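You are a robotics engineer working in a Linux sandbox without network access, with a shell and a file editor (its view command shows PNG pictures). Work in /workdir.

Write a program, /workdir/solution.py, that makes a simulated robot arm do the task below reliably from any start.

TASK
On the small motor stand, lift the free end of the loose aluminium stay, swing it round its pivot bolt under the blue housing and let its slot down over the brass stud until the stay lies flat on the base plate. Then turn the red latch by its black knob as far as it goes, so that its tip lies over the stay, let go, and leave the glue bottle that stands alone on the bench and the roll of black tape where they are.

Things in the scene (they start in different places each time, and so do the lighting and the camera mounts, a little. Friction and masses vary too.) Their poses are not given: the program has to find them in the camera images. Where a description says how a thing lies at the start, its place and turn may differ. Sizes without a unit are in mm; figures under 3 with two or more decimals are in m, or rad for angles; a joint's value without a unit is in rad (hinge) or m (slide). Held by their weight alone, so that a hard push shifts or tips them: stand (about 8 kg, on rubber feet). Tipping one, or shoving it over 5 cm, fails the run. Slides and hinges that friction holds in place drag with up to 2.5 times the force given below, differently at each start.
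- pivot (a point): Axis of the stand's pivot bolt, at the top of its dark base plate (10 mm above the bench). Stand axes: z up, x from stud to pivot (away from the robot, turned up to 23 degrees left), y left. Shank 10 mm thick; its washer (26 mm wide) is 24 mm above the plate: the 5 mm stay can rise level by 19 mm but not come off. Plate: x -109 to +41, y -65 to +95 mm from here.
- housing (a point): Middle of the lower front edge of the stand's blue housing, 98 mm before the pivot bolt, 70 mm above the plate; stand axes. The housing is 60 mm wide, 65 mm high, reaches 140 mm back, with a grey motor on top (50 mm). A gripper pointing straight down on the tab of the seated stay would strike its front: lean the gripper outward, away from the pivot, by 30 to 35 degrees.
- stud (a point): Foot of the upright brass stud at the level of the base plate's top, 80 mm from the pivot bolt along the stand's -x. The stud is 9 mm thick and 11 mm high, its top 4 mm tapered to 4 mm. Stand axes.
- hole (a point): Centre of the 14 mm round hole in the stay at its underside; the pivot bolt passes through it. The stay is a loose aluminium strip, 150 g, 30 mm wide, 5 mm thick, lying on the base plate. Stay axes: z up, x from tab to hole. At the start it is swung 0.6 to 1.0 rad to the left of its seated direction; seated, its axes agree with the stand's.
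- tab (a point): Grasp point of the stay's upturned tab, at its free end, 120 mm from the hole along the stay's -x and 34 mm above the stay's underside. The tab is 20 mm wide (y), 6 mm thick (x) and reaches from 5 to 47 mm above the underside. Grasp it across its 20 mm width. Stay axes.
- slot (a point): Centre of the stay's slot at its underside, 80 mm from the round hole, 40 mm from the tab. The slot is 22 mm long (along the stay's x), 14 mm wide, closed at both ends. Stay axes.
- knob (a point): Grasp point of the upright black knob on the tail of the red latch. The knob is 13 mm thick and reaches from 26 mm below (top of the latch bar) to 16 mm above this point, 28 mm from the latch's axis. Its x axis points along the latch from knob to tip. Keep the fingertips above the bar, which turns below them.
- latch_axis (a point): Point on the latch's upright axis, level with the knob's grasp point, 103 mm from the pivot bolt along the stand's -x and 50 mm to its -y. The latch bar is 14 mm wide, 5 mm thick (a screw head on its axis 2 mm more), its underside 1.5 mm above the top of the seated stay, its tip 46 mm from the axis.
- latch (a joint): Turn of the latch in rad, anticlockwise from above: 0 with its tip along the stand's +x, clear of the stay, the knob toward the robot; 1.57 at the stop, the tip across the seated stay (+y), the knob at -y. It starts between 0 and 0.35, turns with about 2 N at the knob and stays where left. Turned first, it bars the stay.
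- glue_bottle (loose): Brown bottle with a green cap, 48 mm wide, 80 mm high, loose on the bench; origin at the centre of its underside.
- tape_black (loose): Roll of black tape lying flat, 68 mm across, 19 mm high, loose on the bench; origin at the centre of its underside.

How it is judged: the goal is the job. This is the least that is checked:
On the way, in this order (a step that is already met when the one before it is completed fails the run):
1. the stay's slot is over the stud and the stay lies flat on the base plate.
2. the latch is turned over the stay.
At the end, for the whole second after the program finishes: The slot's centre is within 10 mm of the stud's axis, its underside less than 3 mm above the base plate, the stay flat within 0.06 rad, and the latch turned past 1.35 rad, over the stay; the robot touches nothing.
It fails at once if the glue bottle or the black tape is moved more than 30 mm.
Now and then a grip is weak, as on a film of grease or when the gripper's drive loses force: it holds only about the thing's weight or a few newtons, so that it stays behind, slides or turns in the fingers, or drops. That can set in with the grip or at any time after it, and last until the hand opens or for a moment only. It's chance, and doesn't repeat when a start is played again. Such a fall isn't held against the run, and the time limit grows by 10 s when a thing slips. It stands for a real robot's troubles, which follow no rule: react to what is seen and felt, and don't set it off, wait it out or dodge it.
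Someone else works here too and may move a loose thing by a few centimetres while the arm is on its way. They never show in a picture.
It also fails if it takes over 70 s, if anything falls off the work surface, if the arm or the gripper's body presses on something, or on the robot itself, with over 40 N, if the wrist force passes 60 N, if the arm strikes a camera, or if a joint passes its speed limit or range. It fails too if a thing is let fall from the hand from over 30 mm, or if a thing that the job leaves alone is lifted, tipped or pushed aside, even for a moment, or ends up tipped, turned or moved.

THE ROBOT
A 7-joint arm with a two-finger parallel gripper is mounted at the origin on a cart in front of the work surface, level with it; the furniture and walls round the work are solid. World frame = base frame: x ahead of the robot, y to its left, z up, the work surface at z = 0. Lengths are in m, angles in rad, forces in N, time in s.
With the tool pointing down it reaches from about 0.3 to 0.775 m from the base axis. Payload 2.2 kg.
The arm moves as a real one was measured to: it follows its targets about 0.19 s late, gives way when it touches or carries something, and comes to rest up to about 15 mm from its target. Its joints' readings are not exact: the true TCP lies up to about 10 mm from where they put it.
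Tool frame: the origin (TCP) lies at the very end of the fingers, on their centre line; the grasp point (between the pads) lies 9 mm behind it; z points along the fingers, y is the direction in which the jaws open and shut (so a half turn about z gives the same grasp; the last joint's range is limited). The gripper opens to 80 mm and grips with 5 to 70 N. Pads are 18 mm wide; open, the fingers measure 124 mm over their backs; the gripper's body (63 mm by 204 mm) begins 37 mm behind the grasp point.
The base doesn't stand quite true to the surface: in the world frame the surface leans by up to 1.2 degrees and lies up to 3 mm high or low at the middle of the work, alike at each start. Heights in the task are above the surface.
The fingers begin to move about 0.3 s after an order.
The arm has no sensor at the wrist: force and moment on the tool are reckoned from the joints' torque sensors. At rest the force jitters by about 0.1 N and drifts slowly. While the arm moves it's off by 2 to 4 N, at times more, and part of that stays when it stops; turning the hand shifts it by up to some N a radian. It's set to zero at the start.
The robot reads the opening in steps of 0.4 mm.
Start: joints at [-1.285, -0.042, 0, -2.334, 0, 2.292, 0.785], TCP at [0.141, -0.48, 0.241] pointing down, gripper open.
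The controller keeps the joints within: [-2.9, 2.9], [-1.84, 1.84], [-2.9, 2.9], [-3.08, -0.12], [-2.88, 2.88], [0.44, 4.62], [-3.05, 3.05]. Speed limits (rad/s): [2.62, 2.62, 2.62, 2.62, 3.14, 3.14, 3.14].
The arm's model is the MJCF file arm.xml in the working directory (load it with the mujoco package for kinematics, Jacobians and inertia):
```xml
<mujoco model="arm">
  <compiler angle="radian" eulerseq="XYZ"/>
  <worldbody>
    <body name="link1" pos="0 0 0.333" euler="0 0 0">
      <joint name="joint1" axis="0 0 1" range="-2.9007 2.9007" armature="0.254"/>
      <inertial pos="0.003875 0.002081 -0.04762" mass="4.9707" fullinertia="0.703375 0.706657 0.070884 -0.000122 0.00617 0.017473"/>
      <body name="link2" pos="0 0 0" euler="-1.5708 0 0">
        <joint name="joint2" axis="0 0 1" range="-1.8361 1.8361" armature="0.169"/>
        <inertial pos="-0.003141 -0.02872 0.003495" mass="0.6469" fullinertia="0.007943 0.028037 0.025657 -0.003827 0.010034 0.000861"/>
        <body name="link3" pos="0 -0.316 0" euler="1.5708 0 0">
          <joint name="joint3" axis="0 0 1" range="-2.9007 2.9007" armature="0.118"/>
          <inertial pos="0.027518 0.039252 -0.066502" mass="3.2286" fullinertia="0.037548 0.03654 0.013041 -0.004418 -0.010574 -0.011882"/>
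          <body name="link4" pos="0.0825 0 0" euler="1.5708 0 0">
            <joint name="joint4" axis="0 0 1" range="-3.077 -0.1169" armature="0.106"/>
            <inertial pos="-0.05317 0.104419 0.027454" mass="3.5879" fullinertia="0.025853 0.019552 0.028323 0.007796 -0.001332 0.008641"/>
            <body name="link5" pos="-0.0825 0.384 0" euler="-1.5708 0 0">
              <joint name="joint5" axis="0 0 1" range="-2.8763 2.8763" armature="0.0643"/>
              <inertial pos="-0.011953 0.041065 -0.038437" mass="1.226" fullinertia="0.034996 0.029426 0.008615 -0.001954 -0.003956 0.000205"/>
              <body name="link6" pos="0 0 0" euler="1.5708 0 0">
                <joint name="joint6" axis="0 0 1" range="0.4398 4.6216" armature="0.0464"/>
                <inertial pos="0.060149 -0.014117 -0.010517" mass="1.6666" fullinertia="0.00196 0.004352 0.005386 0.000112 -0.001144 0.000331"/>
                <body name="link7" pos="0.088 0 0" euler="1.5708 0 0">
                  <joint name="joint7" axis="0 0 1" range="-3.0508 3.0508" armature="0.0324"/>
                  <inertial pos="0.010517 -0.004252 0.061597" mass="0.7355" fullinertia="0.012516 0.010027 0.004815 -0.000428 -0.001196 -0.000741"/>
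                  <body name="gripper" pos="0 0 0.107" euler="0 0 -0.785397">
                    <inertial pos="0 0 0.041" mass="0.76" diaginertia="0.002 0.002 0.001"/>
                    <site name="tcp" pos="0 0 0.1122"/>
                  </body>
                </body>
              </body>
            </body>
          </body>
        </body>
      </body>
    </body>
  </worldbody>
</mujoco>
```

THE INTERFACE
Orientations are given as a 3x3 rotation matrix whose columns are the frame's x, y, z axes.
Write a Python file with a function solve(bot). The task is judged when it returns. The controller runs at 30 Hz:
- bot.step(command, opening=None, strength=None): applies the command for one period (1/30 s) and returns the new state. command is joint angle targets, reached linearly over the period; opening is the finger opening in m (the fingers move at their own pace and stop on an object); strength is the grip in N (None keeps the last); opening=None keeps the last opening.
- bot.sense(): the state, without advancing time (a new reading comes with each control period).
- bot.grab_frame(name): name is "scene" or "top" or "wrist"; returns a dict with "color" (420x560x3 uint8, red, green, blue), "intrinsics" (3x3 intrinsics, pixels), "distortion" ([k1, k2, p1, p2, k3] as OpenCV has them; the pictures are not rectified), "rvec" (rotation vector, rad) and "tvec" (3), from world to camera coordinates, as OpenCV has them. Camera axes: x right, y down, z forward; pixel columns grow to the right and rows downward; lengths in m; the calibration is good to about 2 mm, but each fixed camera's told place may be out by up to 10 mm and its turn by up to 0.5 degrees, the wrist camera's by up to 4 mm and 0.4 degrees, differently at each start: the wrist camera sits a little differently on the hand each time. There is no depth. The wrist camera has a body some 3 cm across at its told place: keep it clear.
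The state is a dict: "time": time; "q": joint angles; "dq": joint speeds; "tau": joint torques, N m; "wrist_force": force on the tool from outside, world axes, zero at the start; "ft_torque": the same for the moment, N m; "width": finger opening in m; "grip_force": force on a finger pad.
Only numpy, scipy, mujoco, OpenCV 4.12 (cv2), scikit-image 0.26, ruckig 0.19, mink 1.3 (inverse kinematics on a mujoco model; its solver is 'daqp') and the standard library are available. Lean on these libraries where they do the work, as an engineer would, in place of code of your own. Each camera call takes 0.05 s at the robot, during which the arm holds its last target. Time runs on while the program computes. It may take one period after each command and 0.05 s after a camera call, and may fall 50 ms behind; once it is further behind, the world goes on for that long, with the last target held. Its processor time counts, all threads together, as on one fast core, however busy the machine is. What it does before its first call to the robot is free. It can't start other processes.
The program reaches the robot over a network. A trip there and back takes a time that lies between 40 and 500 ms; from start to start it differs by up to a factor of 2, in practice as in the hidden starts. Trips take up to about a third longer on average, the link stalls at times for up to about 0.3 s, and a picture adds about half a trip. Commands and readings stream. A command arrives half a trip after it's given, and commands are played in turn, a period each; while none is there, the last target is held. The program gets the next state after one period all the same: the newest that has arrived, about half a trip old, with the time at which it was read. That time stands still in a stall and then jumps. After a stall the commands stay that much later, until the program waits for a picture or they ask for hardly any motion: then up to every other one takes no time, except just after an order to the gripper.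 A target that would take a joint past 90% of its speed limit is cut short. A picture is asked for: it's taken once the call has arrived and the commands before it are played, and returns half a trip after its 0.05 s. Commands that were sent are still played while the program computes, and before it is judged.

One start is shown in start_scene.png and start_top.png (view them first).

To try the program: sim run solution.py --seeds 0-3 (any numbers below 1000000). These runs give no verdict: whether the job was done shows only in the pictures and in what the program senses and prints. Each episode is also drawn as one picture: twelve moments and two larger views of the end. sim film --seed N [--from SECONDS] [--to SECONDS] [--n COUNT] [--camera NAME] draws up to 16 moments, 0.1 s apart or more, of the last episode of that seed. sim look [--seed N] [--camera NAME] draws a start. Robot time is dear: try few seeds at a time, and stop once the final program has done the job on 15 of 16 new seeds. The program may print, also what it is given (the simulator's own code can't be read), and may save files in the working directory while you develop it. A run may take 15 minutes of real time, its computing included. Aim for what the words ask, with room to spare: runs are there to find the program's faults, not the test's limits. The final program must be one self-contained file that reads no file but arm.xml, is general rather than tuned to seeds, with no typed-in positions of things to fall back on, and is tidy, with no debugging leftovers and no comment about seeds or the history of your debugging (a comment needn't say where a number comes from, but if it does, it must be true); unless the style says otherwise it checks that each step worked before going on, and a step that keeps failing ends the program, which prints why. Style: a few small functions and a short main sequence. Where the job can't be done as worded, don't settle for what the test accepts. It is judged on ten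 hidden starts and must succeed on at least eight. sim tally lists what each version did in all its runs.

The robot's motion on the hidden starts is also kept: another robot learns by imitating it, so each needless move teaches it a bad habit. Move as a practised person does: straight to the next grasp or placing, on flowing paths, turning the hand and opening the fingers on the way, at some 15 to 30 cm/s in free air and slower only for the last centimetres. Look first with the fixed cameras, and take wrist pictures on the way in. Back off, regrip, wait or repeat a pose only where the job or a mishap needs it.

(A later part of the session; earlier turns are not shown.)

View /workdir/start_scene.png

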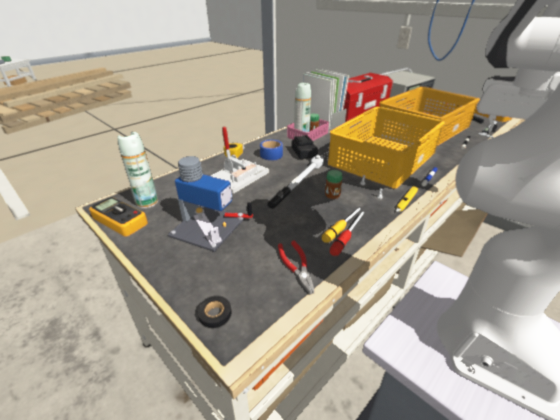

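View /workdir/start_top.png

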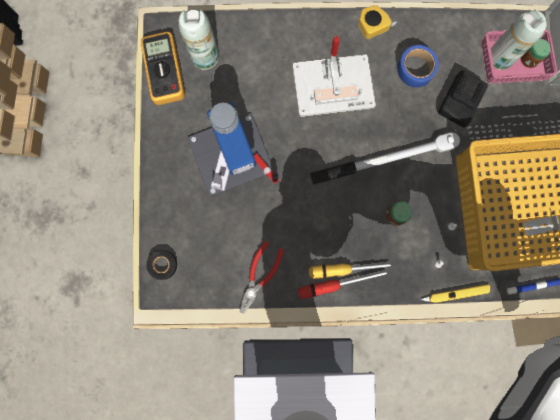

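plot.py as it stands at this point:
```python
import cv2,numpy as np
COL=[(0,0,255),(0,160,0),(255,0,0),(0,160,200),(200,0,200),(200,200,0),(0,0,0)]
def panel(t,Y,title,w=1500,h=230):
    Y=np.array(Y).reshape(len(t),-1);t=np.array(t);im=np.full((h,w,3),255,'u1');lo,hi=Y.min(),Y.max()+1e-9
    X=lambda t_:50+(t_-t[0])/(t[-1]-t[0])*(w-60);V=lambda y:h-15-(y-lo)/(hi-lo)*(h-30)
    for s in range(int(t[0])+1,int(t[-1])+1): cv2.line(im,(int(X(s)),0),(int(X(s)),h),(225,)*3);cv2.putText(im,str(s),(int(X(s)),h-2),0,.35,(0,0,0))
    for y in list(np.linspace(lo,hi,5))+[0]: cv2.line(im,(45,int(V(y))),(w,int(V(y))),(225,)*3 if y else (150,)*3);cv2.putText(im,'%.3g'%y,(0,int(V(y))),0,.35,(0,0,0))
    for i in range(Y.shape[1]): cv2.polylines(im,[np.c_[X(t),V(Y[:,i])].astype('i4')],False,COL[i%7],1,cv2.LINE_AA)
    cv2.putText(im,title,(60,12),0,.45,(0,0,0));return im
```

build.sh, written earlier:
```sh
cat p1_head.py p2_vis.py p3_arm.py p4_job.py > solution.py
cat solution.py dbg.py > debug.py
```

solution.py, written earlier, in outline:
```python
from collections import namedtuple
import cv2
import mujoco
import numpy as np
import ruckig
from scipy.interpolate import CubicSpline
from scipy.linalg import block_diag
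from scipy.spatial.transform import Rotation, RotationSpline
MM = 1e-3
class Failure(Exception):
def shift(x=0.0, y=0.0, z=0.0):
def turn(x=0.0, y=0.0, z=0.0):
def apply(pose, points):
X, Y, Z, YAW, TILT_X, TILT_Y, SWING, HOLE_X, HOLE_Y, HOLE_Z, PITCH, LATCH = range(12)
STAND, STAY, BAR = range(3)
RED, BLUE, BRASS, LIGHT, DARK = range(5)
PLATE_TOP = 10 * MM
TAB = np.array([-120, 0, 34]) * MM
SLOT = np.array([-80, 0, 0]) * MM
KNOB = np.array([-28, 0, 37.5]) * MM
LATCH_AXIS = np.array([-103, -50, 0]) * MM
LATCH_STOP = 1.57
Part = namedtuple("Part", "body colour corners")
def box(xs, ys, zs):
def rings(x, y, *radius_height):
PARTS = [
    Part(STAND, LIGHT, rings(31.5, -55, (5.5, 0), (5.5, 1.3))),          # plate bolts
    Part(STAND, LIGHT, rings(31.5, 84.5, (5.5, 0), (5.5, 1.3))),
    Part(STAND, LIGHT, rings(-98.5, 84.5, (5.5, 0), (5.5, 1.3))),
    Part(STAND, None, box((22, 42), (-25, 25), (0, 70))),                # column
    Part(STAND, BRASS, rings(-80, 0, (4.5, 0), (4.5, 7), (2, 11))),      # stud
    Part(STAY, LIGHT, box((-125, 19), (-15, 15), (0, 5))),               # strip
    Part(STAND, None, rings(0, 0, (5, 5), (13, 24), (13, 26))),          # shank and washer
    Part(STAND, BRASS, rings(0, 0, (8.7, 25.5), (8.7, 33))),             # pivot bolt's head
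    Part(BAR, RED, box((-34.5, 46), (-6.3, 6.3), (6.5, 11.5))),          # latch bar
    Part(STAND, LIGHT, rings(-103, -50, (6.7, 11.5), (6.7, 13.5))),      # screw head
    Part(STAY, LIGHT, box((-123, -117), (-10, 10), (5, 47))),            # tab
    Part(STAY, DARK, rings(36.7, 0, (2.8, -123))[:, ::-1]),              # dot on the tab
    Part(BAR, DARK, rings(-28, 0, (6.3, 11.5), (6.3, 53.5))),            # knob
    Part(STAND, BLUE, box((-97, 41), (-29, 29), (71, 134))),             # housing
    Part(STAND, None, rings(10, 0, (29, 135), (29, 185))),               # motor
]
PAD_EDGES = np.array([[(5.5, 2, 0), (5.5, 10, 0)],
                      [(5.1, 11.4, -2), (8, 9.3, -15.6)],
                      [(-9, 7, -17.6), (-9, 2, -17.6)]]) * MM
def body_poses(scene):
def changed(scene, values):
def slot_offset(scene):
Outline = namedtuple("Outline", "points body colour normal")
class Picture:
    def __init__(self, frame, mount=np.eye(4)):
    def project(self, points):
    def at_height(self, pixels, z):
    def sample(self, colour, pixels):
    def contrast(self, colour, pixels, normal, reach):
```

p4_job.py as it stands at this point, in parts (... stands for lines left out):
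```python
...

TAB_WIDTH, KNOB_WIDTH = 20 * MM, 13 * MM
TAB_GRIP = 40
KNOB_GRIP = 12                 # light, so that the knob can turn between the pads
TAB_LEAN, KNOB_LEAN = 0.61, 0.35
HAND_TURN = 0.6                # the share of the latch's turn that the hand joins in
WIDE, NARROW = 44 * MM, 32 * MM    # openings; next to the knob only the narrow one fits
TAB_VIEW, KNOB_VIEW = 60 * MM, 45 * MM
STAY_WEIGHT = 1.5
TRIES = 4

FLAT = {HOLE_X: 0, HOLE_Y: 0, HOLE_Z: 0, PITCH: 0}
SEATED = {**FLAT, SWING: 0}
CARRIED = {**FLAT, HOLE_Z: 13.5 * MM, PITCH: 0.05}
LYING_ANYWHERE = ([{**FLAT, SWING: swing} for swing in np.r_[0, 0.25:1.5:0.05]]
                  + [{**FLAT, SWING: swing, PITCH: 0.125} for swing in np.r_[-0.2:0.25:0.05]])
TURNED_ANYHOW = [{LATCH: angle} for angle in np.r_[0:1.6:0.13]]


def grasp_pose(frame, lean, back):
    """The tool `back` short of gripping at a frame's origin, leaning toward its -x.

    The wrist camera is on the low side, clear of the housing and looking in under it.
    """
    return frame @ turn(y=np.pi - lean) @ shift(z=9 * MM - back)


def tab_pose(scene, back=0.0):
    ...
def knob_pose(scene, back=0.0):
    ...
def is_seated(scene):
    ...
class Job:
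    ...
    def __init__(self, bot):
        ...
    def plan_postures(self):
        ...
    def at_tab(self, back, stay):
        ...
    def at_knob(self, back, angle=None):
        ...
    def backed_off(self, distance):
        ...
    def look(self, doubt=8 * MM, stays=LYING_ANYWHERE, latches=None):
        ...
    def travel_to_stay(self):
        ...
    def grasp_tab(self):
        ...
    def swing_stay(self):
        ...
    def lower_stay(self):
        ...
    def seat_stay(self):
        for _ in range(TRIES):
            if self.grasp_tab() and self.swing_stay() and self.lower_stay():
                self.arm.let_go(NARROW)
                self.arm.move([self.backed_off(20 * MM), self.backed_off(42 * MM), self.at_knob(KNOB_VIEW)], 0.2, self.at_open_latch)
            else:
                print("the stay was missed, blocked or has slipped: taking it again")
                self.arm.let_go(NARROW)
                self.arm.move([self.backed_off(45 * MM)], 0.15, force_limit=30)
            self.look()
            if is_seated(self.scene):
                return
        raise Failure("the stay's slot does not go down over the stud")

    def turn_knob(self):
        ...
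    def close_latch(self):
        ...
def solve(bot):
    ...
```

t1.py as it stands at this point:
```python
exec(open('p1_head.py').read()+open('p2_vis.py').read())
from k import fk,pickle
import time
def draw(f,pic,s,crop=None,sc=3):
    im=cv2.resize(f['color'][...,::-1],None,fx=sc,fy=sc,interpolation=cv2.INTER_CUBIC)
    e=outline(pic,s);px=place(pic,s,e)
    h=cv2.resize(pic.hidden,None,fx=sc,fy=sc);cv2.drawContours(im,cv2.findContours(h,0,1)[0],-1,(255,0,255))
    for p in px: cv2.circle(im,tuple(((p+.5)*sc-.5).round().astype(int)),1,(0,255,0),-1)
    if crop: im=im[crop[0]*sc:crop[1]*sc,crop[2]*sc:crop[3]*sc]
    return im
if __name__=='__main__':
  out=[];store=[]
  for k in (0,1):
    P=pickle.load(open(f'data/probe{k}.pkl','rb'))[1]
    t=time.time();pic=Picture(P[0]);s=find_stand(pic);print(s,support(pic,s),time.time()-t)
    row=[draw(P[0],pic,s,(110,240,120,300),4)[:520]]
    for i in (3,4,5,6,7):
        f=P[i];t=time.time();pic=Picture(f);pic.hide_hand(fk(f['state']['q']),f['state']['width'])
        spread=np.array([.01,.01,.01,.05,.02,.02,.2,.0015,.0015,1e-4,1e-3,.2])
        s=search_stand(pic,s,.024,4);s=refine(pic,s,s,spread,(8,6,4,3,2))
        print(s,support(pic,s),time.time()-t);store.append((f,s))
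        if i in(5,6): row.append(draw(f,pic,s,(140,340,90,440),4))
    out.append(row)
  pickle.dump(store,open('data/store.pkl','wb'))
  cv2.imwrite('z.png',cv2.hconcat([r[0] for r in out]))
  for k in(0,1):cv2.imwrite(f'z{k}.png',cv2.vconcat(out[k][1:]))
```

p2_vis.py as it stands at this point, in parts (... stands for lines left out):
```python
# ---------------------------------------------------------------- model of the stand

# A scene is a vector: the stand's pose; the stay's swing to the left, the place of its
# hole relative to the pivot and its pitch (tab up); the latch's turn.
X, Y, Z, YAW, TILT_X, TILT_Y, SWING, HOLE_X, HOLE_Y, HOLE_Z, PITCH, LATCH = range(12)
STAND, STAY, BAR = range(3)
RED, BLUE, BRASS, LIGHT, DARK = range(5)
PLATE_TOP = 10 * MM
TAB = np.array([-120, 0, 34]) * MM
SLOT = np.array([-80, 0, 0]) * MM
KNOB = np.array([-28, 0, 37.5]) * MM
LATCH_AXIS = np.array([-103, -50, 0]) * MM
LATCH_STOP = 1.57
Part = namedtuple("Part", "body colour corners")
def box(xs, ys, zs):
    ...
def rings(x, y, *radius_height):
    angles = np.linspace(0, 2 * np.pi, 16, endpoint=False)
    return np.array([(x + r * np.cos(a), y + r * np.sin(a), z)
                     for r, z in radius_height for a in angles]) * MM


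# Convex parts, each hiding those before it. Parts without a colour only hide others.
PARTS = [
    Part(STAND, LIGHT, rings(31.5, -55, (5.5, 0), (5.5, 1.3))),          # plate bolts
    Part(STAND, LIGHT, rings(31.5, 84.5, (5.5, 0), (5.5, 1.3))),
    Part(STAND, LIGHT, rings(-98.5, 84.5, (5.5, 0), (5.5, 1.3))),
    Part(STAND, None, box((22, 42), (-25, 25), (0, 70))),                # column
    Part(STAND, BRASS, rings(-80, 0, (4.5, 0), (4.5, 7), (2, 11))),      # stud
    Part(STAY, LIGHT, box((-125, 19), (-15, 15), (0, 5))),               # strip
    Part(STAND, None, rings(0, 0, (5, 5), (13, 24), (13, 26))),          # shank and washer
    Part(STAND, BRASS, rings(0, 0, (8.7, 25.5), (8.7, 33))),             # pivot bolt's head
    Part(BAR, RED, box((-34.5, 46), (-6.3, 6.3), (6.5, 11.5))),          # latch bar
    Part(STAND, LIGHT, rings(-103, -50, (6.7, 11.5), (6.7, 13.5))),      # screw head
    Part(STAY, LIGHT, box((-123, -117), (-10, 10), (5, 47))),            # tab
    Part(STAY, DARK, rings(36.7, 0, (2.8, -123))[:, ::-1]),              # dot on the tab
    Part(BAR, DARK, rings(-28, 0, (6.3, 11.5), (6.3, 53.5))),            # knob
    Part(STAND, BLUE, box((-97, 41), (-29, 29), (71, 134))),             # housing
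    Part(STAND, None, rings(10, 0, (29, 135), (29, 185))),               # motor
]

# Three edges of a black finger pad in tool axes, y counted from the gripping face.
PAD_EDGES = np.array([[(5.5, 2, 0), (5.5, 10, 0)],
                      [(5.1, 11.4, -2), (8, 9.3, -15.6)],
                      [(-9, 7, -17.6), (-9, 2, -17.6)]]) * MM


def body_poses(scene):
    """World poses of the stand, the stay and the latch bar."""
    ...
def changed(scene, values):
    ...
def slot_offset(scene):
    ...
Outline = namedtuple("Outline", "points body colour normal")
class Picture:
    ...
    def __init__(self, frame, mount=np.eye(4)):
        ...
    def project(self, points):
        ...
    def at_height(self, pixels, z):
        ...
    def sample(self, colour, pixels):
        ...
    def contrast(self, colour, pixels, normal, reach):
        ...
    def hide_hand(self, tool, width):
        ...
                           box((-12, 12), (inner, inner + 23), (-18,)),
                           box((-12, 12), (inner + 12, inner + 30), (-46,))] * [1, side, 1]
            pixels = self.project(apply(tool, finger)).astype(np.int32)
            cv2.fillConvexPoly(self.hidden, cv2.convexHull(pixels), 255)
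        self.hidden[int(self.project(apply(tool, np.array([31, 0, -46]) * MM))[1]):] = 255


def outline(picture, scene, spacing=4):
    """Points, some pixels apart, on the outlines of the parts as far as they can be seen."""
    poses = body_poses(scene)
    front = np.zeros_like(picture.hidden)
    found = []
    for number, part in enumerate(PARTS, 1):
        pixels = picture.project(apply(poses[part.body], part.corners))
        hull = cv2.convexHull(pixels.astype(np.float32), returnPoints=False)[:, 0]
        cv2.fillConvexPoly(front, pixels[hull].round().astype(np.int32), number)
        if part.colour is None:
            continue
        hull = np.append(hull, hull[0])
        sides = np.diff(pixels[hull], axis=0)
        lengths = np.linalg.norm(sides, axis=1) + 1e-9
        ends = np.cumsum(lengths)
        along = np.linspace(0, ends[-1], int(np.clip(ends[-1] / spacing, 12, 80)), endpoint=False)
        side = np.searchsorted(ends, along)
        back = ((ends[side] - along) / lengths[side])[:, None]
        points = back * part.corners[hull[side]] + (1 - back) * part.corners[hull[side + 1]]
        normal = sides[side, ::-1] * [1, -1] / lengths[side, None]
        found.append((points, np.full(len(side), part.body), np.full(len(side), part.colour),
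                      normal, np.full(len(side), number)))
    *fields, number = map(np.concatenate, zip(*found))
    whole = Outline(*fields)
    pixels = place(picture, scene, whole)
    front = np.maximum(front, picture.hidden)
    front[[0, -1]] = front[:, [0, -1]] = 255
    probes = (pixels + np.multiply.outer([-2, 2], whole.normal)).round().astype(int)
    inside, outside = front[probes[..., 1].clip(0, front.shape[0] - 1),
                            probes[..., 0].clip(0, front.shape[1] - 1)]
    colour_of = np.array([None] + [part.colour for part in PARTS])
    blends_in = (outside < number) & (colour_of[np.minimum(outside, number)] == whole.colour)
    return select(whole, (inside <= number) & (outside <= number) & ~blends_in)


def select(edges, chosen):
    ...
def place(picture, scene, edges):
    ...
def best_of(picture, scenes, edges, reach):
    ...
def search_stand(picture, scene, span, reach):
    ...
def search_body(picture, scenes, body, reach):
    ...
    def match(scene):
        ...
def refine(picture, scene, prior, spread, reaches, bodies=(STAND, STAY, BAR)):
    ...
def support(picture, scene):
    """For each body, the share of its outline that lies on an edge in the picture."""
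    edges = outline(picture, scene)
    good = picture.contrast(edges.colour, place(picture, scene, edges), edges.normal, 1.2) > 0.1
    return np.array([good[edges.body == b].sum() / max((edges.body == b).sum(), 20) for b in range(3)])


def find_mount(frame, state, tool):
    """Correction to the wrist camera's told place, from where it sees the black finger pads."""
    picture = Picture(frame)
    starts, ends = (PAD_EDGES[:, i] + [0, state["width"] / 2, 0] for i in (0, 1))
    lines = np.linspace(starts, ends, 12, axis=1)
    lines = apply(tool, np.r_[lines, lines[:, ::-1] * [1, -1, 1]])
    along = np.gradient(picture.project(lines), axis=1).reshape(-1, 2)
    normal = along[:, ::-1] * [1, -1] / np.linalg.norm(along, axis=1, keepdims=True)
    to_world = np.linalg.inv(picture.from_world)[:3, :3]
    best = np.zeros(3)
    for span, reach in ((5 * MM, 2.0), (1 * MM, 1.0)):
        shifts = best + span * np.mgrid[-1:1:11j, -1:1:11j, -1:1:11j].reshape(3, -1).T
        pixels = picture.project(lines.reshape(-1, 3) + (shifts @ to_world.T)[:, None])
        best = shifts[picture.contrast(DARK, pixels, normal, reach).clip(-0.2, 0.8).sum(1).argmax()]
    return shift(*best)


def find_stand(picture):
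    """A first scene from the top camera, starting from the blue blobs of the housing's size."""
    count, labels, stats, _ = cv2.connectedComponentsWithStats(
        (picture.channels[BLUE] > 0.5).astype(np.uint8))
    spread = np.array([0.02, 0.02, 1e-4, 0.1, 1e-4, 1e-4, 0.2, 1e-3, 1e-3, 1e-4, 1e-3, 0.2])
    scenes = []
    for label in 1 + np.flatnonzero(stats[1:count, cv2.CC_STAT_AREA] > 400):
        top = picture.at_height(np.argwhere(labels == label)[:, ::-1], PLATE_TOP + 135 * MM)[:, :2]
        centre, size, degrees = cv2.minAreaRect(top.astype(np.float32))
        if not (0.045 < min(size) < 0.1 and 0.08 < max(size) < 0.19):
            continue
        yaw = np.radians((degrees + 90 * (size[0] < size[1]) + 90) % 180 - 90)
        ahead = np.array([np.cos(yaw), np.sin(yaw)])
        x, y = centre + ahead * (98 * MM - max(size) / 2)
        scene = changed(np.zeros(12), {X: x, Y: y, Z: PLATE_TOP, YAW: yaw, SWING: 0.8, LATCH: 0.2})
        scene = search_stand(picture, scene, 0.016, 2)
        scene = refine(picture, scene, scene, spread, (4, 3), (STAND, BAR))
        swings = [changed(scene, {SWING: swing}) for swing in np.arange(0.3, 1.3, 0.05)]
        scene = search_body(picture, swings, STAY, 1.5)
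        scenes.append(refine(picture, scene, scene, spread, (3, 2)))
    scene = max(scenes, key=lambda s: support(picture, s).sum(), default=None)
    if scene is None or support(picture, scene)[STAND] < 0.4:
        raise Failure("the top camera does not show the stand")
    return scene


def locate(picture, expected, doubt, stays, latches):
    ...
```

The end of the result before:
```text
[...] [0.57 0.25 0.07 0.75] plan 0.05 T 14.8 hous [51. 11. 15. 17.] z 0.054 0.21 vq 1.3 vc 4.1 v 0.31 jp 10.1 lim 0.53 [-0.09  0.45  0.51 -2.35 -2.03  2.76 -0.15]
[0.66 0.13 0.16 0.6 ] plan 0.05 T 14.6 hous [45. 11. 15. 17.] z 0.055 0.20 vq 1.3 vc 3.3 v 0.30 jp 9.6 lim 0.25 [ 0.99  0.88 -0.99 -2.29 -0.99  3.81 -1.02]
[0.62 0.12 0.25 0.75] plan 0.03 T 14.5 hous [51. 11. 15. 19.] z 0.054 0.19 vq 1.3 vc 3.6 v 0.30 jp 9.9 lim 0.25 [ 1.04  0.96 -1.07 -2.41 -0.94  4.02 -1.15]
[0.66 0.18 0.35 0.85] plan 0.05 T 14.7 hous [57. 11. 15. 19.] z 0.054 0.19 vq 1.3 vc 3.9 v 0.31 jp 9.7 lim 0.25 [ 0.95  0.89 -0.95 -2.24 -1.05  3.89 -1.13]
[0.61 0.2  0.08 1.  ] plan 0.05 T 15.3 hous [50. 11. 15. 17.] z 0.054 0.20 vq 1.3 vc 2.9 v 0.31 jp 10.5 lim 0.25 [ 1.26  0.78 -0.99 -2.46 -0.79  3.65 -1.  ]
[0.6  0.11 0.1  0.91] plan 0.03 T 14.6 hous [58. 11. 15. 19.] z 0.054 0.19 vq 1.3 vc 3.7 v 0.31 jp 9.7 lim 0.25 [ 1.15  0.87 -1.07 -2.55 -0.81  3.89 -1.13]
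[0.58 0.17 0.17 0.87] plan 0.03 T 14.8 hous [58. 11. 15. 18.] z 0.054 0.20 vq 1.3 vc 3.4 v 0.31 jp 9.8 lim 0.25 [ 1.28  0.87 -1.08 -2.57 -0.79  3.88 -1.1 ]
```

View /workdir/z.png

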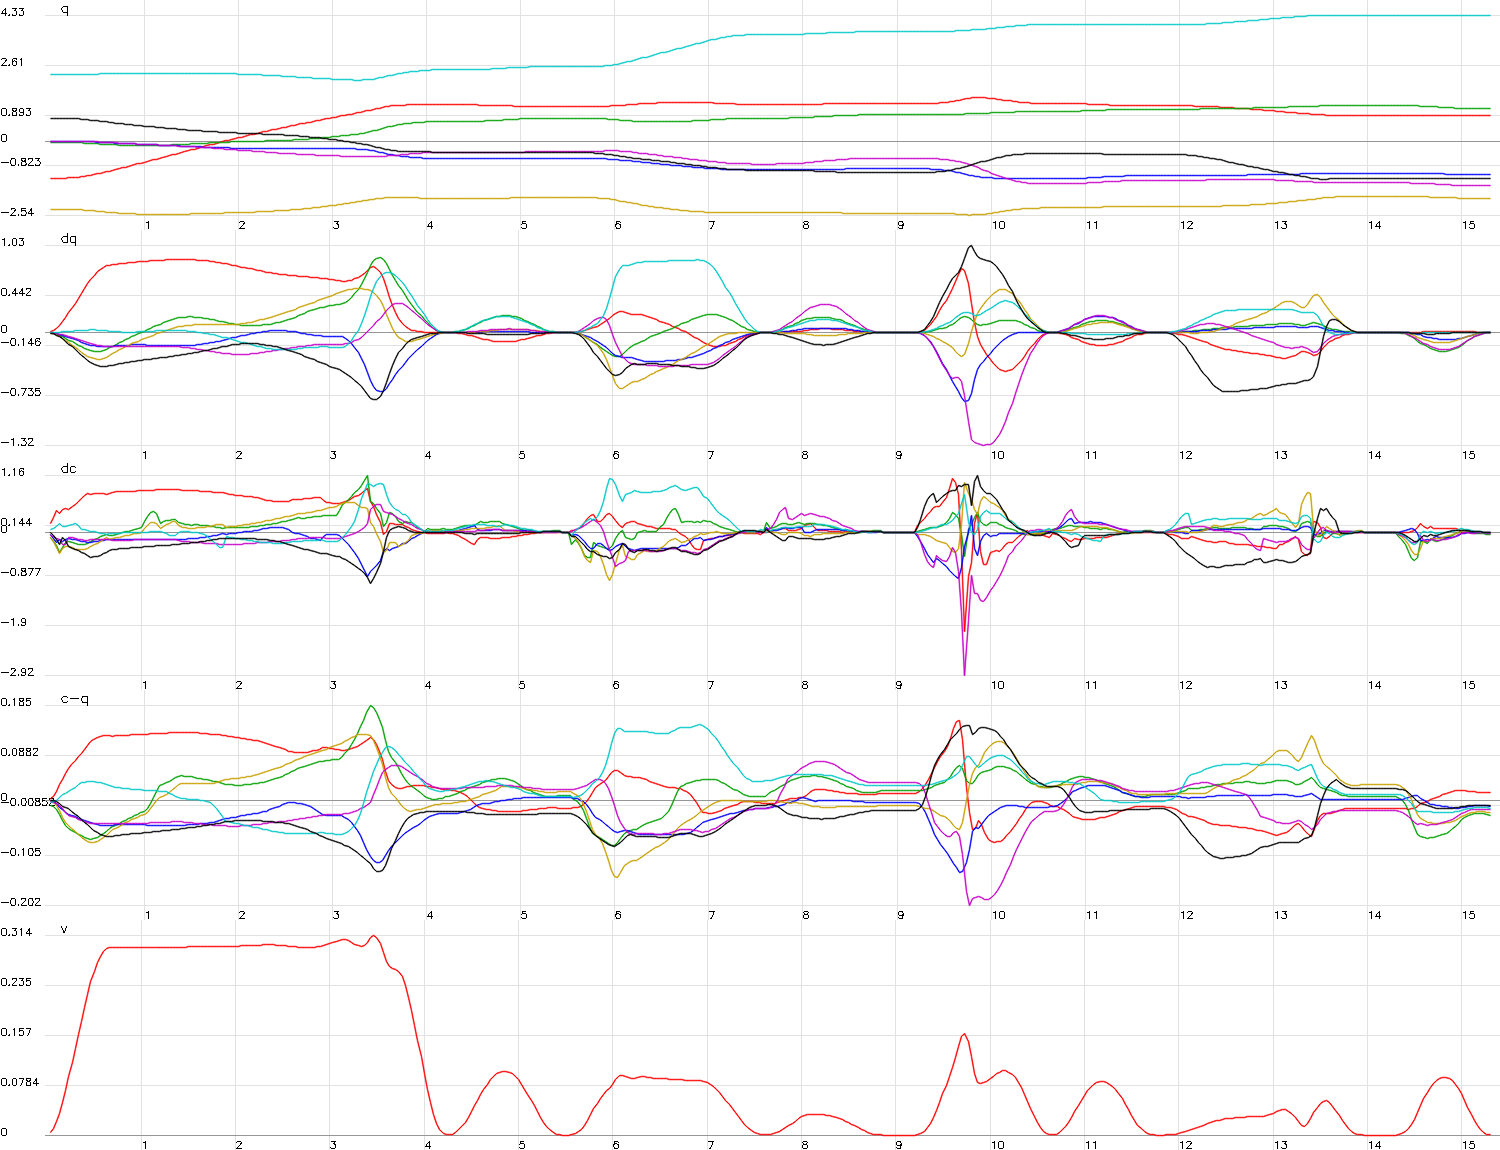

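```bash
cd /workdir; python - <<'E'
s=open('p4_job.py').read()
s=s.replace("                self.arm.move([self.backed_off(20 * MM), self.backed_off(42 * MM), self.at_knob(KNOB_VIEW)], 0.2, self.at_open_latch)",
"""                view = self.at_knob(KNOB_VIEW)
                route = [self.backed_off(20 * MM), blend(self.backed_off(50 * MM), view, 0.25), view]
                self.arm.move(route, 0.2, self.at_open_latch)""").replace("60 * MM, 45 * MM","60 * MM, 48 * MM")
open('p4_job.py','w').write(s)
s=open('p1_head.py').read()
s+='''def blend(first, second, share):
    """The pose a share of the way from one pose to another."""
    change = np.linalg.inv(first) @ second
    return first @ shift(*share * change[:3, 3]) @ turn(*share * cv2.Rodrigues(change[:3, :3])[0].ravel())


'''
open('p1_head.py','w').write(s)
E
sh build.sh; OMP_NUM_THREADS=1 python off.py | tail -3; sim run debug.py --seeds 0-1
cat > show.py <<'E'
import sys,pickle
from solution import *
from plot import *
import t1
kin=Kinematics()
L=pickle.load(open(f'data/run{sys.argv[1]}.pkl','rb'))
t=[s['time'] for q,s in L['steps']];R=np.array([kin.pose(q)[:3,3] for q,s in L['steps']]);M=np.array([kin.pose(s['q'])[:3,3] for q,s in L['steps']])
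inv=np.linalg.inv(body_poses(L['looks'][0][4])[0]);R=apply(inv,R)*1e3;M=apply(inv,M)*1e3
i0=np.searchsorted(t,L['looks'][0][1]['time']-.5);tt=t[i0:];S=[s for q,s in L['steps']][i0:]
cv2.imwrite('z.png',cv2.vconcat([panel(tt,np.c_[R[i0:,k],M[i0:,k]],'xyz'[k]+' ref red, meas green') for k in range(3)]+[panel(tt,[s['wrist_force']-S[0]['wrist_force'] for s in S],'F'),panel(tt,[(s['width']*1e3,s['grip_force']) for s in S],'w,grip',h=150),panel(t[1:],np.linalg.norm(np.diff(M,axis=0),axis=1)/np.maximum(np.diff(t),.02),'speed',h=150)]))
ims=[]
for f,st,mount,b,s,a,k in L['looks']:
    pic=Picture(f,mount);pic.hide_hand(kin.pose(st['q']),st['width']);print(support(pic,s))
    im=cv2.resize(f['color'][...,::-1],None,fx=2,fy=2,interpolation=cv2.INTER_CUBIC)
    for p in place(pic,s,outline(pic,s)): cv2.circle(im,tuple(((p+.5)*2-.5).round().astype(int)),1,(0,255,0),-1)
    ims.append(im[260:800,100:1000][::-1,::-1])
if len(ims)%2: ims.append(ims[0]*0)
cv2.imwrite('z0.png',cv2.vconcat([cv2.hconcat(ims[i:i+2]) for i in range(0,len(ims),2)]))
E
python show.py 0
```

View /workdir/z.png

View /workdir/z0.png

```text
[0.61 0.2  0.08 1.  ] plan 0.05 T 15.4 hous [50. 11. 15. 17.] z 0.054 0.20 vq 1.3 vc 1.4 v 0.31 jp 10.5 lim 0.25 [ 1.26  0.78 -0.99 -2.46 -0.79  3.65 -1.  ]
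[0.6  0.11 0.1  0.91] plan 0.04 T 14.7 hous [58. 11. 15. 19.] z 0.054 0.19 vq 1.3 vc 1.4 v 0.31 jp 9.6 lim 0.25 [ 1.15  0.87 -1.07 -2.55 -0.81  3.89 -1.13]
[0.58 0.17 0.17 0.87] plan 0.03 T 14.8 hous [58. 11. 15. 18.] z 0.054 0.20 vq 1.3 vc 1.4 v 0.31 jp 9.7 lim 0.25 [ 1.28  0.87 -1.08 -2.57 -0.79  3.88 -1.1 ]
seed 0: ran (20.4 s, 1.26 s of it while the program computed)
  peaks (forces smoothed over 0.04 s; joint_speed as a share of its limit): {'wrist_N': 11.75, 'joint_speed': 0.42}
  printed:
    4.9 look 632.8 147.6 13.9 0.021 0.000 -0.000 0.723 0.3 0.2 -0.0 -0.007 0.222 slot [20.3 53.1 -0.6] trk [-2.  -1.8 -0.4] cpu 0.46
    8.8 look 630.8 149.7 11.7 0.018 -0.003 -0.000 -0.040 -0.8 -0.0 13.3 0.046 0.185 slot [-0.7 -3.3 17. ] trk [-2.5 -1.8 -1.4] cpu 0.49
    12.5 look 630.3 150.0 10.3 0.019 -0.003 -0.001 -0.019 0.4 0.1 0.0 -0.000 0.188 slot [ 0.4 -1.4 -0. ] trk [-0.7 -0.9 -0.4] cpu 0.50
    stopped: the wrist camera does not show the stand where it should be
    log 1
seed 1: ran (18.93 s, 1.27 s of it while the program computed)
  peaks (forces smoothed over 0.04 s; joint_speed as a share of its limit): {'wrist_N': 9.79, 'joint_speed': 0.38}
  printed:
    4.9 look 644.9 222.6 13.6 0.398 -0.000 0.001 0.852 0.3 0.3 -0.0 -0.008 0.203 slot [27.6 60.5 -0.7] trk [-1.8 -2.3 -0.5] cpu 0.46
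    8.9 look 642.2 224.3 10.7 0.399 -0.002 0.004 0.402 -0.0 0.0 -0.0 -0.004 0.181 slot [ 6.4 31.3 -0.3] trk [-2.4 -1.8 -1.5] cpu 0.46
    the stay was missed, blocked or has slipped: taking it again
    10.8 look 641.0 223.8 11.3 0.393 -0.005 0.000 -0.037 -0.2 0.8 0.0 -0.003 0.183 slot [-0.2 -2.2 -0.2] trk [-1.   0.8 -0.3] cpu 0.52
    stopped: the wrist camera does not show the stand where it should be
    log 0
seed 0 drawn, picture: /workdir/pics/film_5_0.png
seed 1 drawn, picture: /workdir/pics/film_5_1.png
2 run
[0.9667 0.8824 0.9851]
[0.5536 0.1043 0.9924]
[0.9868 0.775  0.9167]
[0.25   0.1481 0.033 ]
```

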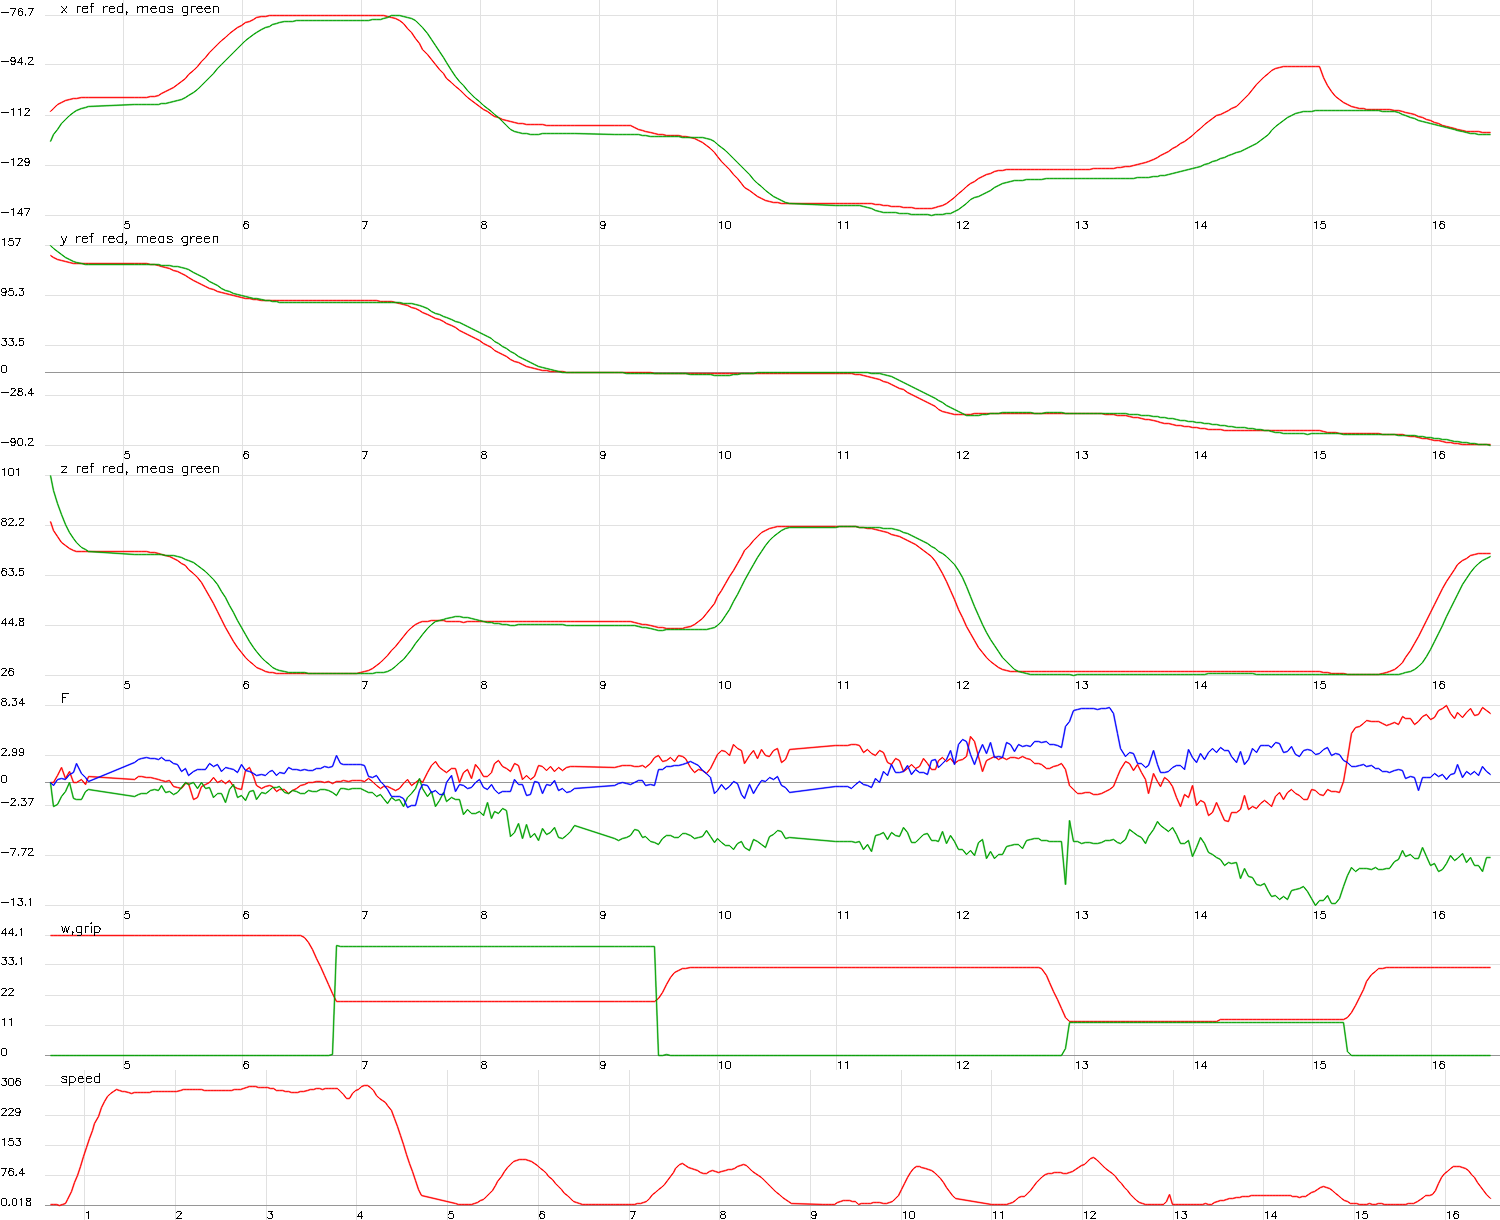

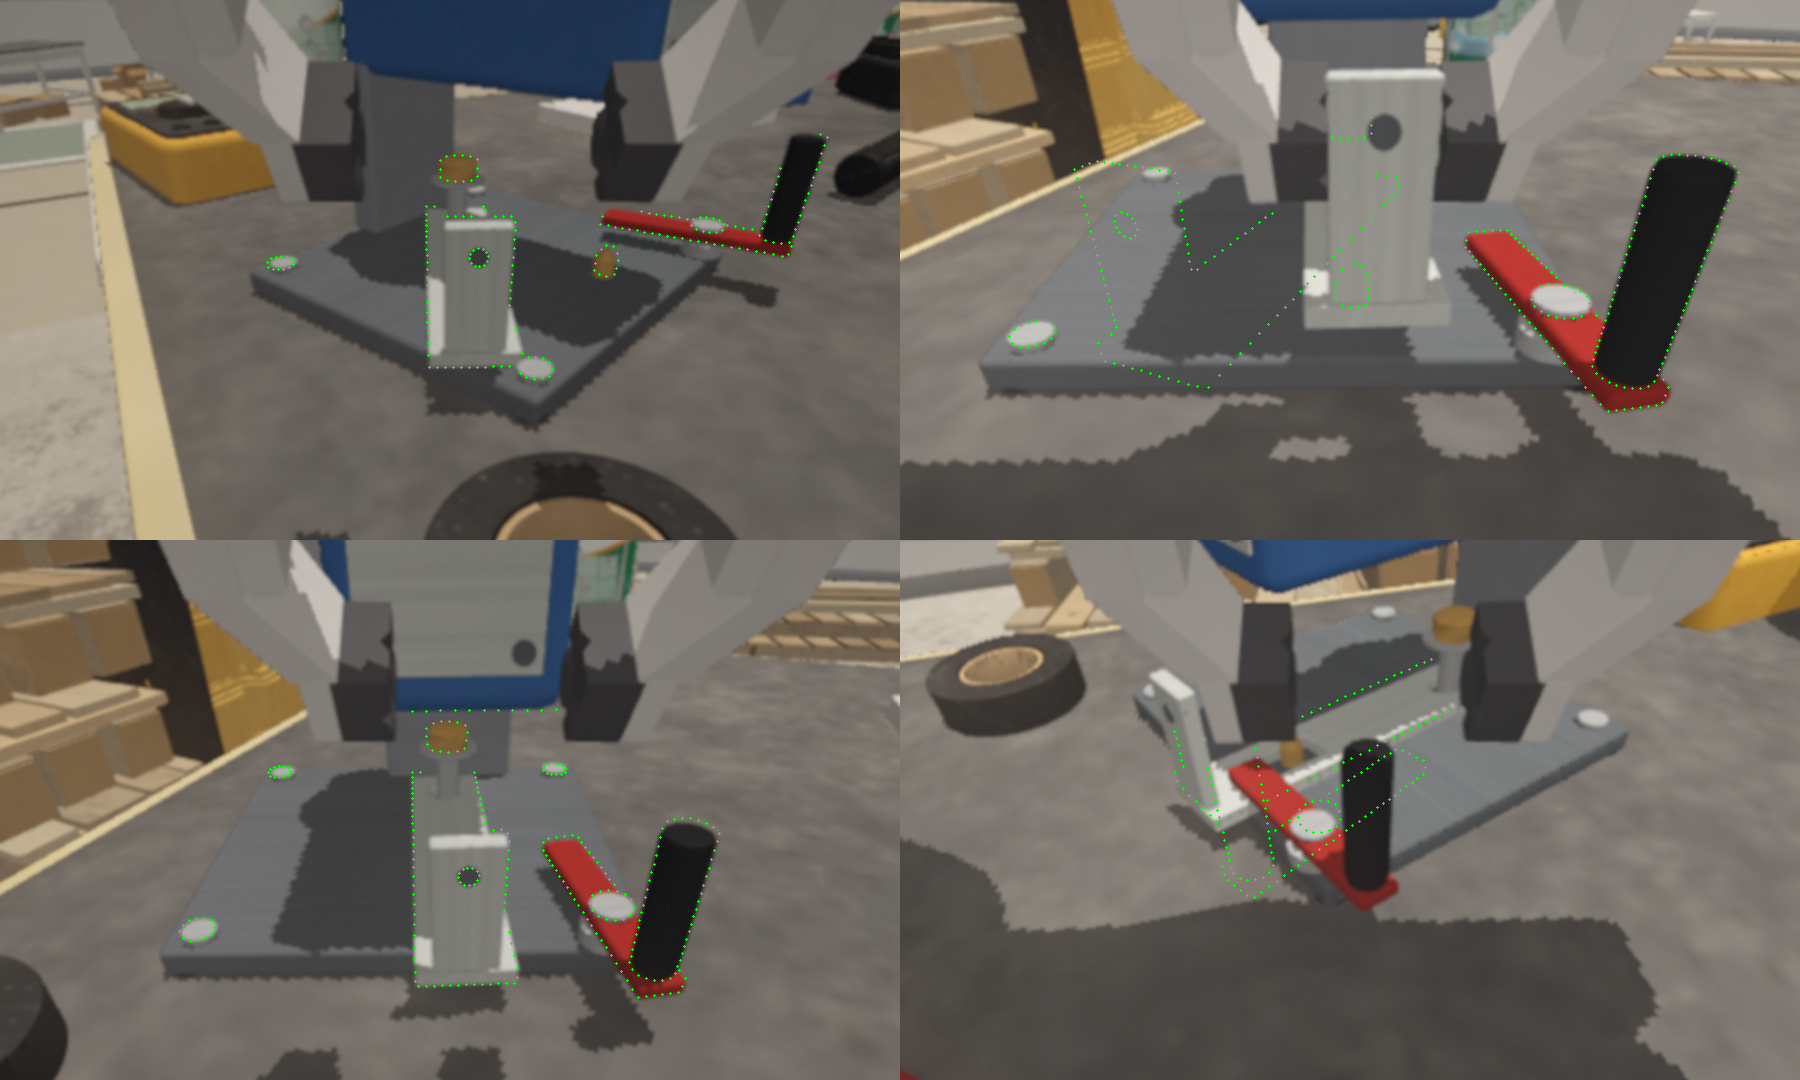

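```bash
cd /workdir; python - <<'E'
s=open('p2_vis.py').read()
a=s.index('def outline(');b=s.index('def find_mount')
s=s[:a]+'''def outline(picture, scene, bodies=(STAND, STAY, BAR)):
    """Points, a few pixels apart, on the bodies' outlines as far as they can be seen."""
    poses = np.array(body_poses(scene))
    corners = picture.project(in_world(poses, CORNER_BODY, CORNERS)).astype(np.float32)
    front = np.zeros_like(picture.hidden)
    starts, ends, first = [], [], 0
    for number, part in enumerate(PARTS, 1):
        hull = first + cv2.convexHull(corners[first:first + len(part.corners)], returnPoints=False)[:, 0]
        first += len(part.corners)
        cv2.fillConvexPoly(front, np.rint(corners[hull]).astype(np.int32), number)
        if part.colour != NONE and part.body in bodies:
            starts += list(hull)
            ends += [*hull[1:], hull[0]]
    sides = corners[ends] - corners[starts]
    lengths = np.linalg.norm(sides, axis=1) + 1e-6
    reached = np.cumsum(lengths)
    along = np.arange(0, reached[-1], max(1.5, reached[-1] / (150 * len(bodies))))
    side = np.searchsorted(reached, along).clip(0, len(sides) - 1)
    start, end = np.array(starts)[side], np.array(ends)[side]
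    back = ((reached[side] - along) / lengths[side])[:, None]
    number = CORNER_PART[start]
    whole = Outline(back * CORNERS[start] + (1 - back) * CORNERS[end], CORNER_BODY[start],
                    PART_COLOUR[number], sides[side, ::-1] * [1, -1] / lengths[side, None])

    front = cv2.max(front, picture.hidden)
    front[[0, -1]] = front[:, [0, -1]] = 255
    pixels = back * corners[start] + (1 - back) * corners[end]
    u, v = np.rint(pixels + np.multiply.outer([-2, 2], whole.normal)).astype(int).transpose(2, 0, 1)
    inside, outside = front[v.clip(0, front.shape[0] - 1), u.clip(0, front.shape[1] - 1)]
    blends_in = (outside < number) & (PART_COLOUR[np.minimum(outside, number)] == whole.colour)
    return select(whole, (inside <= number) & (outside <= number) & ~blends_in)


def select(edges, chosen):
    return Outline(*(field[chosen] for field in edges))


def in_world(poses, body, points):
    return np.einsum("nij,nj->ni", poses[body, :3, :3], points) + poses[body, :3, 3]


def place(picture, scene, edges):
    """The pixels at which an outline's points appear in a scene."""
    return picture.project(in_world(np.array(body_poses(scene)), edges.body, edges.points))


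def support(picture, scene, body, reach=1.2):
    """The share of a body's outline that lies within `reach` pixels of an edge in the picture."""
    edges = outline(picture, scene, (body,))
    if len(edges.body) < 10:
        return 0.0
    contrast = picture.contrast(edges.colour, place(picture, scene, edges), edges.normal, reach)
    return (contrast / 0.12).clip(0, 1).mean()


def search_stand(picture, scene, span, reach):
    """Slide the stand over the bench to where its coloured parts match best."""
    edges = outline(picture, scene, (STAND, BAR))
    edges = select(edges, edges.colour <= BRASS)
    if not len(edges.body):
        return scene
    shifts = span * np.mgrid[-1:1:19j, -1:1:19j, 0:1].reshape(3, -1).T
    points = in_world(np.array(body_poses(scene)), edges.body, edges.points)
    contrast = picture.contrast(edges.colour, picture.project(points + shifts[:, None]), edges.normal, reach)
    x, y, _ = scene[:3] + shifts[contrast.clip(-0.2, 0.4).sum(1).argmax()]
    return changed(scene, {X: x, Y: y})


def refine(picture, scene, spread, reaches, bodies=(STAND, STAY, BAR)):
    """Pull the outlines onto the nearest edges in the picture, within shrinking reaches.

    `spread` says for the entries of the scene that may change how far they can be out.
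    """
    free, stiffness = list(spread), np.array(list(spread.values())) ** -2.0
    prior, scene = scene[free], scene.copy()
    for reach in reaches:
        edges = outline(picture, scene, bodies)
        if len(edges.body) < 10:
            break
        pixels = place(picture, scene, edges)
        offsets = np.linspace(-reach, reach, 25)
        slope = picture.contrast(edges.colour, pixels + offsets[:, None, None] * edges.normal,
                                 edges.normal, 0.75)
        peak = (slope * (1 - 0.6 * (offsets[:, None] / reach) ** 2)).argmax(0)
        weight = (slope[peak, np.arange(len(peak))] / 0.15).clip(0, 1) / 4
        moved = np.array([place(picture, changed(scene, {i: scene[i] + 1e-5}), edges) for i in free])
        jacobian = ((moved - pixels) * edges.normal).sum(2).T / 1e-5
        step = np.zeros(len(free))
        for scale in np.geomspace(reach, reach / 4, 5):
            weighted = jacobian.T * weight / (1 + ((jacobian @ step - offsets[peak]) / scale) ** 2) ** 2
            step = np.linalg.solve(weighted @ jacobian + np.diag(stiffness),
                                   weighted @ offsets[peak] + stiffness * (prior - scene[free]))
        scene[free] += step
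    return scene


def find_body(picture, scene, body, likely, reaches):
    """Fit the stay or the latch from the likely guesses, or from all if those match badly."""
    def fit(guess):
        start = changed(scene, guess)
        fitted = refine(picture, start, play(body, start), reaches, (body,))
        return support(picture, fitted, body), fitted

    fits = [fit(guess) for guess in likely]
    if max((match for match, _ in fits), default=0) < 0.7:
        ranked = sorted(ANYWHERE[body], key=lambda g: -support(picture, changed(scene, g), body, reaches[1]))
        fits += [fit(guess) for guess in ranked[:4]]
    return max(fits, key=lambda pair: pair[0])[1]


def play(body, scene):
    """How far the stay or the latch may be from a guess."""
    if body == BAR:
        return {LATCH: 0.2}
    return {SWING: 0.2, HOLE_X: 1.2 * MM, HOLE_Y: 1.2 * MM, PITCH: 0.05, HOLE_Z: 0.1 * MM + abs(scene[HOLE_Z]) / 4}


'''+s[b:]
s=s.replace('''    spread = np.array([0.02, 0.02, 1e-4, 0.1, 1e-4, 1e-4, 0.2, 1e-3, 1e-3, 1e-4, 1e-3, 0.2])
''','')
a=s.index('        scene = refine(picture, scene, scene, spread, (4, 3)')
s=s[:a]+'''        scenes.append(refine(picture, scene, {X: 0.02, Y: 0.02, YAW: 0.1, LATCH: 0.2}, (4, 3, 2), (STAND, BAR)))
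    scene = max(scenes, key=lambda s: support(picture, s, STAND), default=None)
    if scene is None or support(picture, scene, STAND) < 0.4:
        raise Failure("the top camera does not show the stand")
    swings = [changed(scene, {SWING: swing}) for swing in np.arange(0.5, 1.15, 0.05)]
    return max(swings, key=lambda s: support(picture, s, STAY, 1.5))


def locate(picture, scene, doubt, stays):
    """Fit the scene to a wrist picture; None if no fit is convincing.

    The stand lies within `doubt` of its place in `scene`; `stays` are the stay's likely poses.
    """
    spread = {X: doubt, Y: doubt, Z: doubt, YAW: 0.03, TILT_X: 0.01, TILT_Y: 0.01, LATCH: 0.2}
    scene = find_body(picture, scene, BAR, [{LATCH: scene[LATCH]}], (12, 6)) if doubt < 0.01 else scene
    scene = search_stand(picture, scene, doubt, 4)
    scene = refine(picture, scene, spread, (8, 5, 3), (STAND, BAR))
    scene = find_body(picture, scene, STAY, stays, (10, 5, 3))
    scene = refine(picture, scene, {**spread, **play(STAY, scene)}, (3, 2))
    matches = [support(picture, scene, body) for body in (STAND, STAY, BAR)]
    return scene if np.all(np.array(matches) > [0.55, 0.35, 0.7]) else None


'''
s=s.replace("LIGHT, DARK = range(5)","LIGHT, DARK, NONE = range(6)").replace("STAND, None,","STAND, NONE,")
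s=s.replace('''
# Three edges''','''CORNERS = np.concatenate([part.corners for part in PARTS])
CORNER_BODY = np.concatenate([[part.body] * len(part.corners) for part in PARTS])
CORNER_PART = np.concatenate([[number] * len(part.corners) for number, part in enumerate(PARTS, 1)])
PART_COLOUR = np.array([NONE] + [part.colour for part in PARTS])

# Ways in which the stay can be, and all the guesses for finding it or the latch afresh.
FLAT = {HOLE_X: 0, HOLE_Y: 0, HOLE_Z: 0, PITCH: 0}
SEATED = {**FLAT, SWING: 0}
ON_THE_STUD = {**SEATED, PITCH: 0.12}
CARRIED = {**FLAT, HOLE_Z: 13.5 * MM, PITCH: 0.05}
ANYWHERE = {STAY: [{**FLAT, SWING: swing} for swing in np.r_[-0.03, 0.03, 0.25:1.5:0.04]]
            + [{**ON_THE_STUD, SWING: swing} for swing in np.r_[-0.2:0.25:0.04]],
            BAR: [{LATCH: angle} for angle in np.r_[0:1.6:0.12]]}

# Three edges''')
open('p2_vis.py','w').write(s)
s=open('p4_job.py').read()
a=s.index('FLAT = {');b=s.index('def grasp_pose')
s=s[:a].rstrip()+'\n\n\n'+s[b:]
open('p4_job.py','w').write(s)
E
sh build.sh; cat > t4.py <<'E'
from solution import *
import solution as S,pickle,time,sys
np.set_printoptions(precision=3,suppress=True,linewidth=170)
kin=Kinematics()
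def show(s): return ' '.join(('%.1f' if i in(0,1,2,7,8,9) else '%.3f')%v for i,v in enumerate(s*np.array([1e3]*3+[1]*4+[1e3]*3+[1,1])))
for r in (0,1):
    L=pickle.load(open(f'data/run{r}.pkl','rb'))
    t=time.time();s=find_stand(Picture(L['frames'][0][1]));print(show(s),time.time()-t)
    for i,(f,st,mount,b,s_,a,k) in enumerate(L['looks']):
        t=time.time();pic=Picture(f,mount);pic.hide_hand(kin.pose(st['q']),st['width'])
        if i==3: s=changed(s,{LATCH:1.57})
        s=locate(pic,s,.03 if i==0 else .006,[[{**FLAT,SWING:s[SWING]}],[{**CARRIED,SWING:-.03}],[SEATED,ON_THE_STUD],[SEATED]][i]);t=time.time()-t
        print(show(s),np.array([support(pic,s,b) for b in range(3)]),'%.3f'%t)
E
python t4.py; python -m cProfile -s tottime t4.py | grep -A14 tottime
```

```text
   ncalls  tottime  percall  cumtime  percall filename:lineno(function)
   105/86    0.105    0.001    0.187    0.002 {built-in method _imp.exec_dynamic}
      517    0.091    0.000    0.091    0.000 {built-in method marshal.loads}
  105/102    0.088    0.001    0.094    0.001 {built-in method _imp.create_dynamic}
     1024    0.036    0.000    0.036    0.000 {method 'read' of '_io.BufferedReader' objects}
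       40    0.025    0.001    0.025    0.001 {built-in method builtins.compile}
     1025    0.021    0.000    0.021    0.000 {built-in method _io.open_code}
     2676    0.020    0.000    0.020    0.000 {built-in method posix.stat}
  775/737    0.019    0.000    0.063    0.000 {built-in method builtins.__build_class__}
  693/109    0.017    0.000    0.048    0.000 _parser.py:511(_parse)
      243    0.017    0.000    0.017    0.000 {built-in method builtins.eval}
63047/61737    0.015    0.000    0.016    0.000 {built-in method builtins.len}
     1108    0.014    0.000    0.014    0.000 {method 'findall' of 're.Pattern' objects}
     1015    0.014    0.000    0.061    0.000 <frozen importlib._bootstrap_external>:1621(find_spec)
      134    0.014    0.000    0.025    0.000 inspect.py:900(cleandoc)
Traceback (most recent call last):
  File "/workdir/t4.py", line 1, in <module>
    from solution import *
  File "/workdir/solution.py", line 571, in <module>
    class Job:
  File "/workdir/solution.py", line 599, in Job
    def look(self, doubt=8 * MM, stays=LYING_ANYWHERE, latches=None):
                                       ^^^^^^^^^^^^^^
NameError: name 'LYING_ANYWHERE' is not defined
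Traceback (most recent call last):
  File "t4.py", line 1, in <module>
    from solution import *
  File "/workdir/solution.py", line 571, in <module>
    class Job:
  File "/workdir/solution.py", line 599, in Job
    def look(self, doubt=8 * MM, stays=LYING_ANYWHERE, latches=None):
                                       ^^^^^^^^^^^^^^
NameError: name 'LYING_ANYWHERE' is not defined
```

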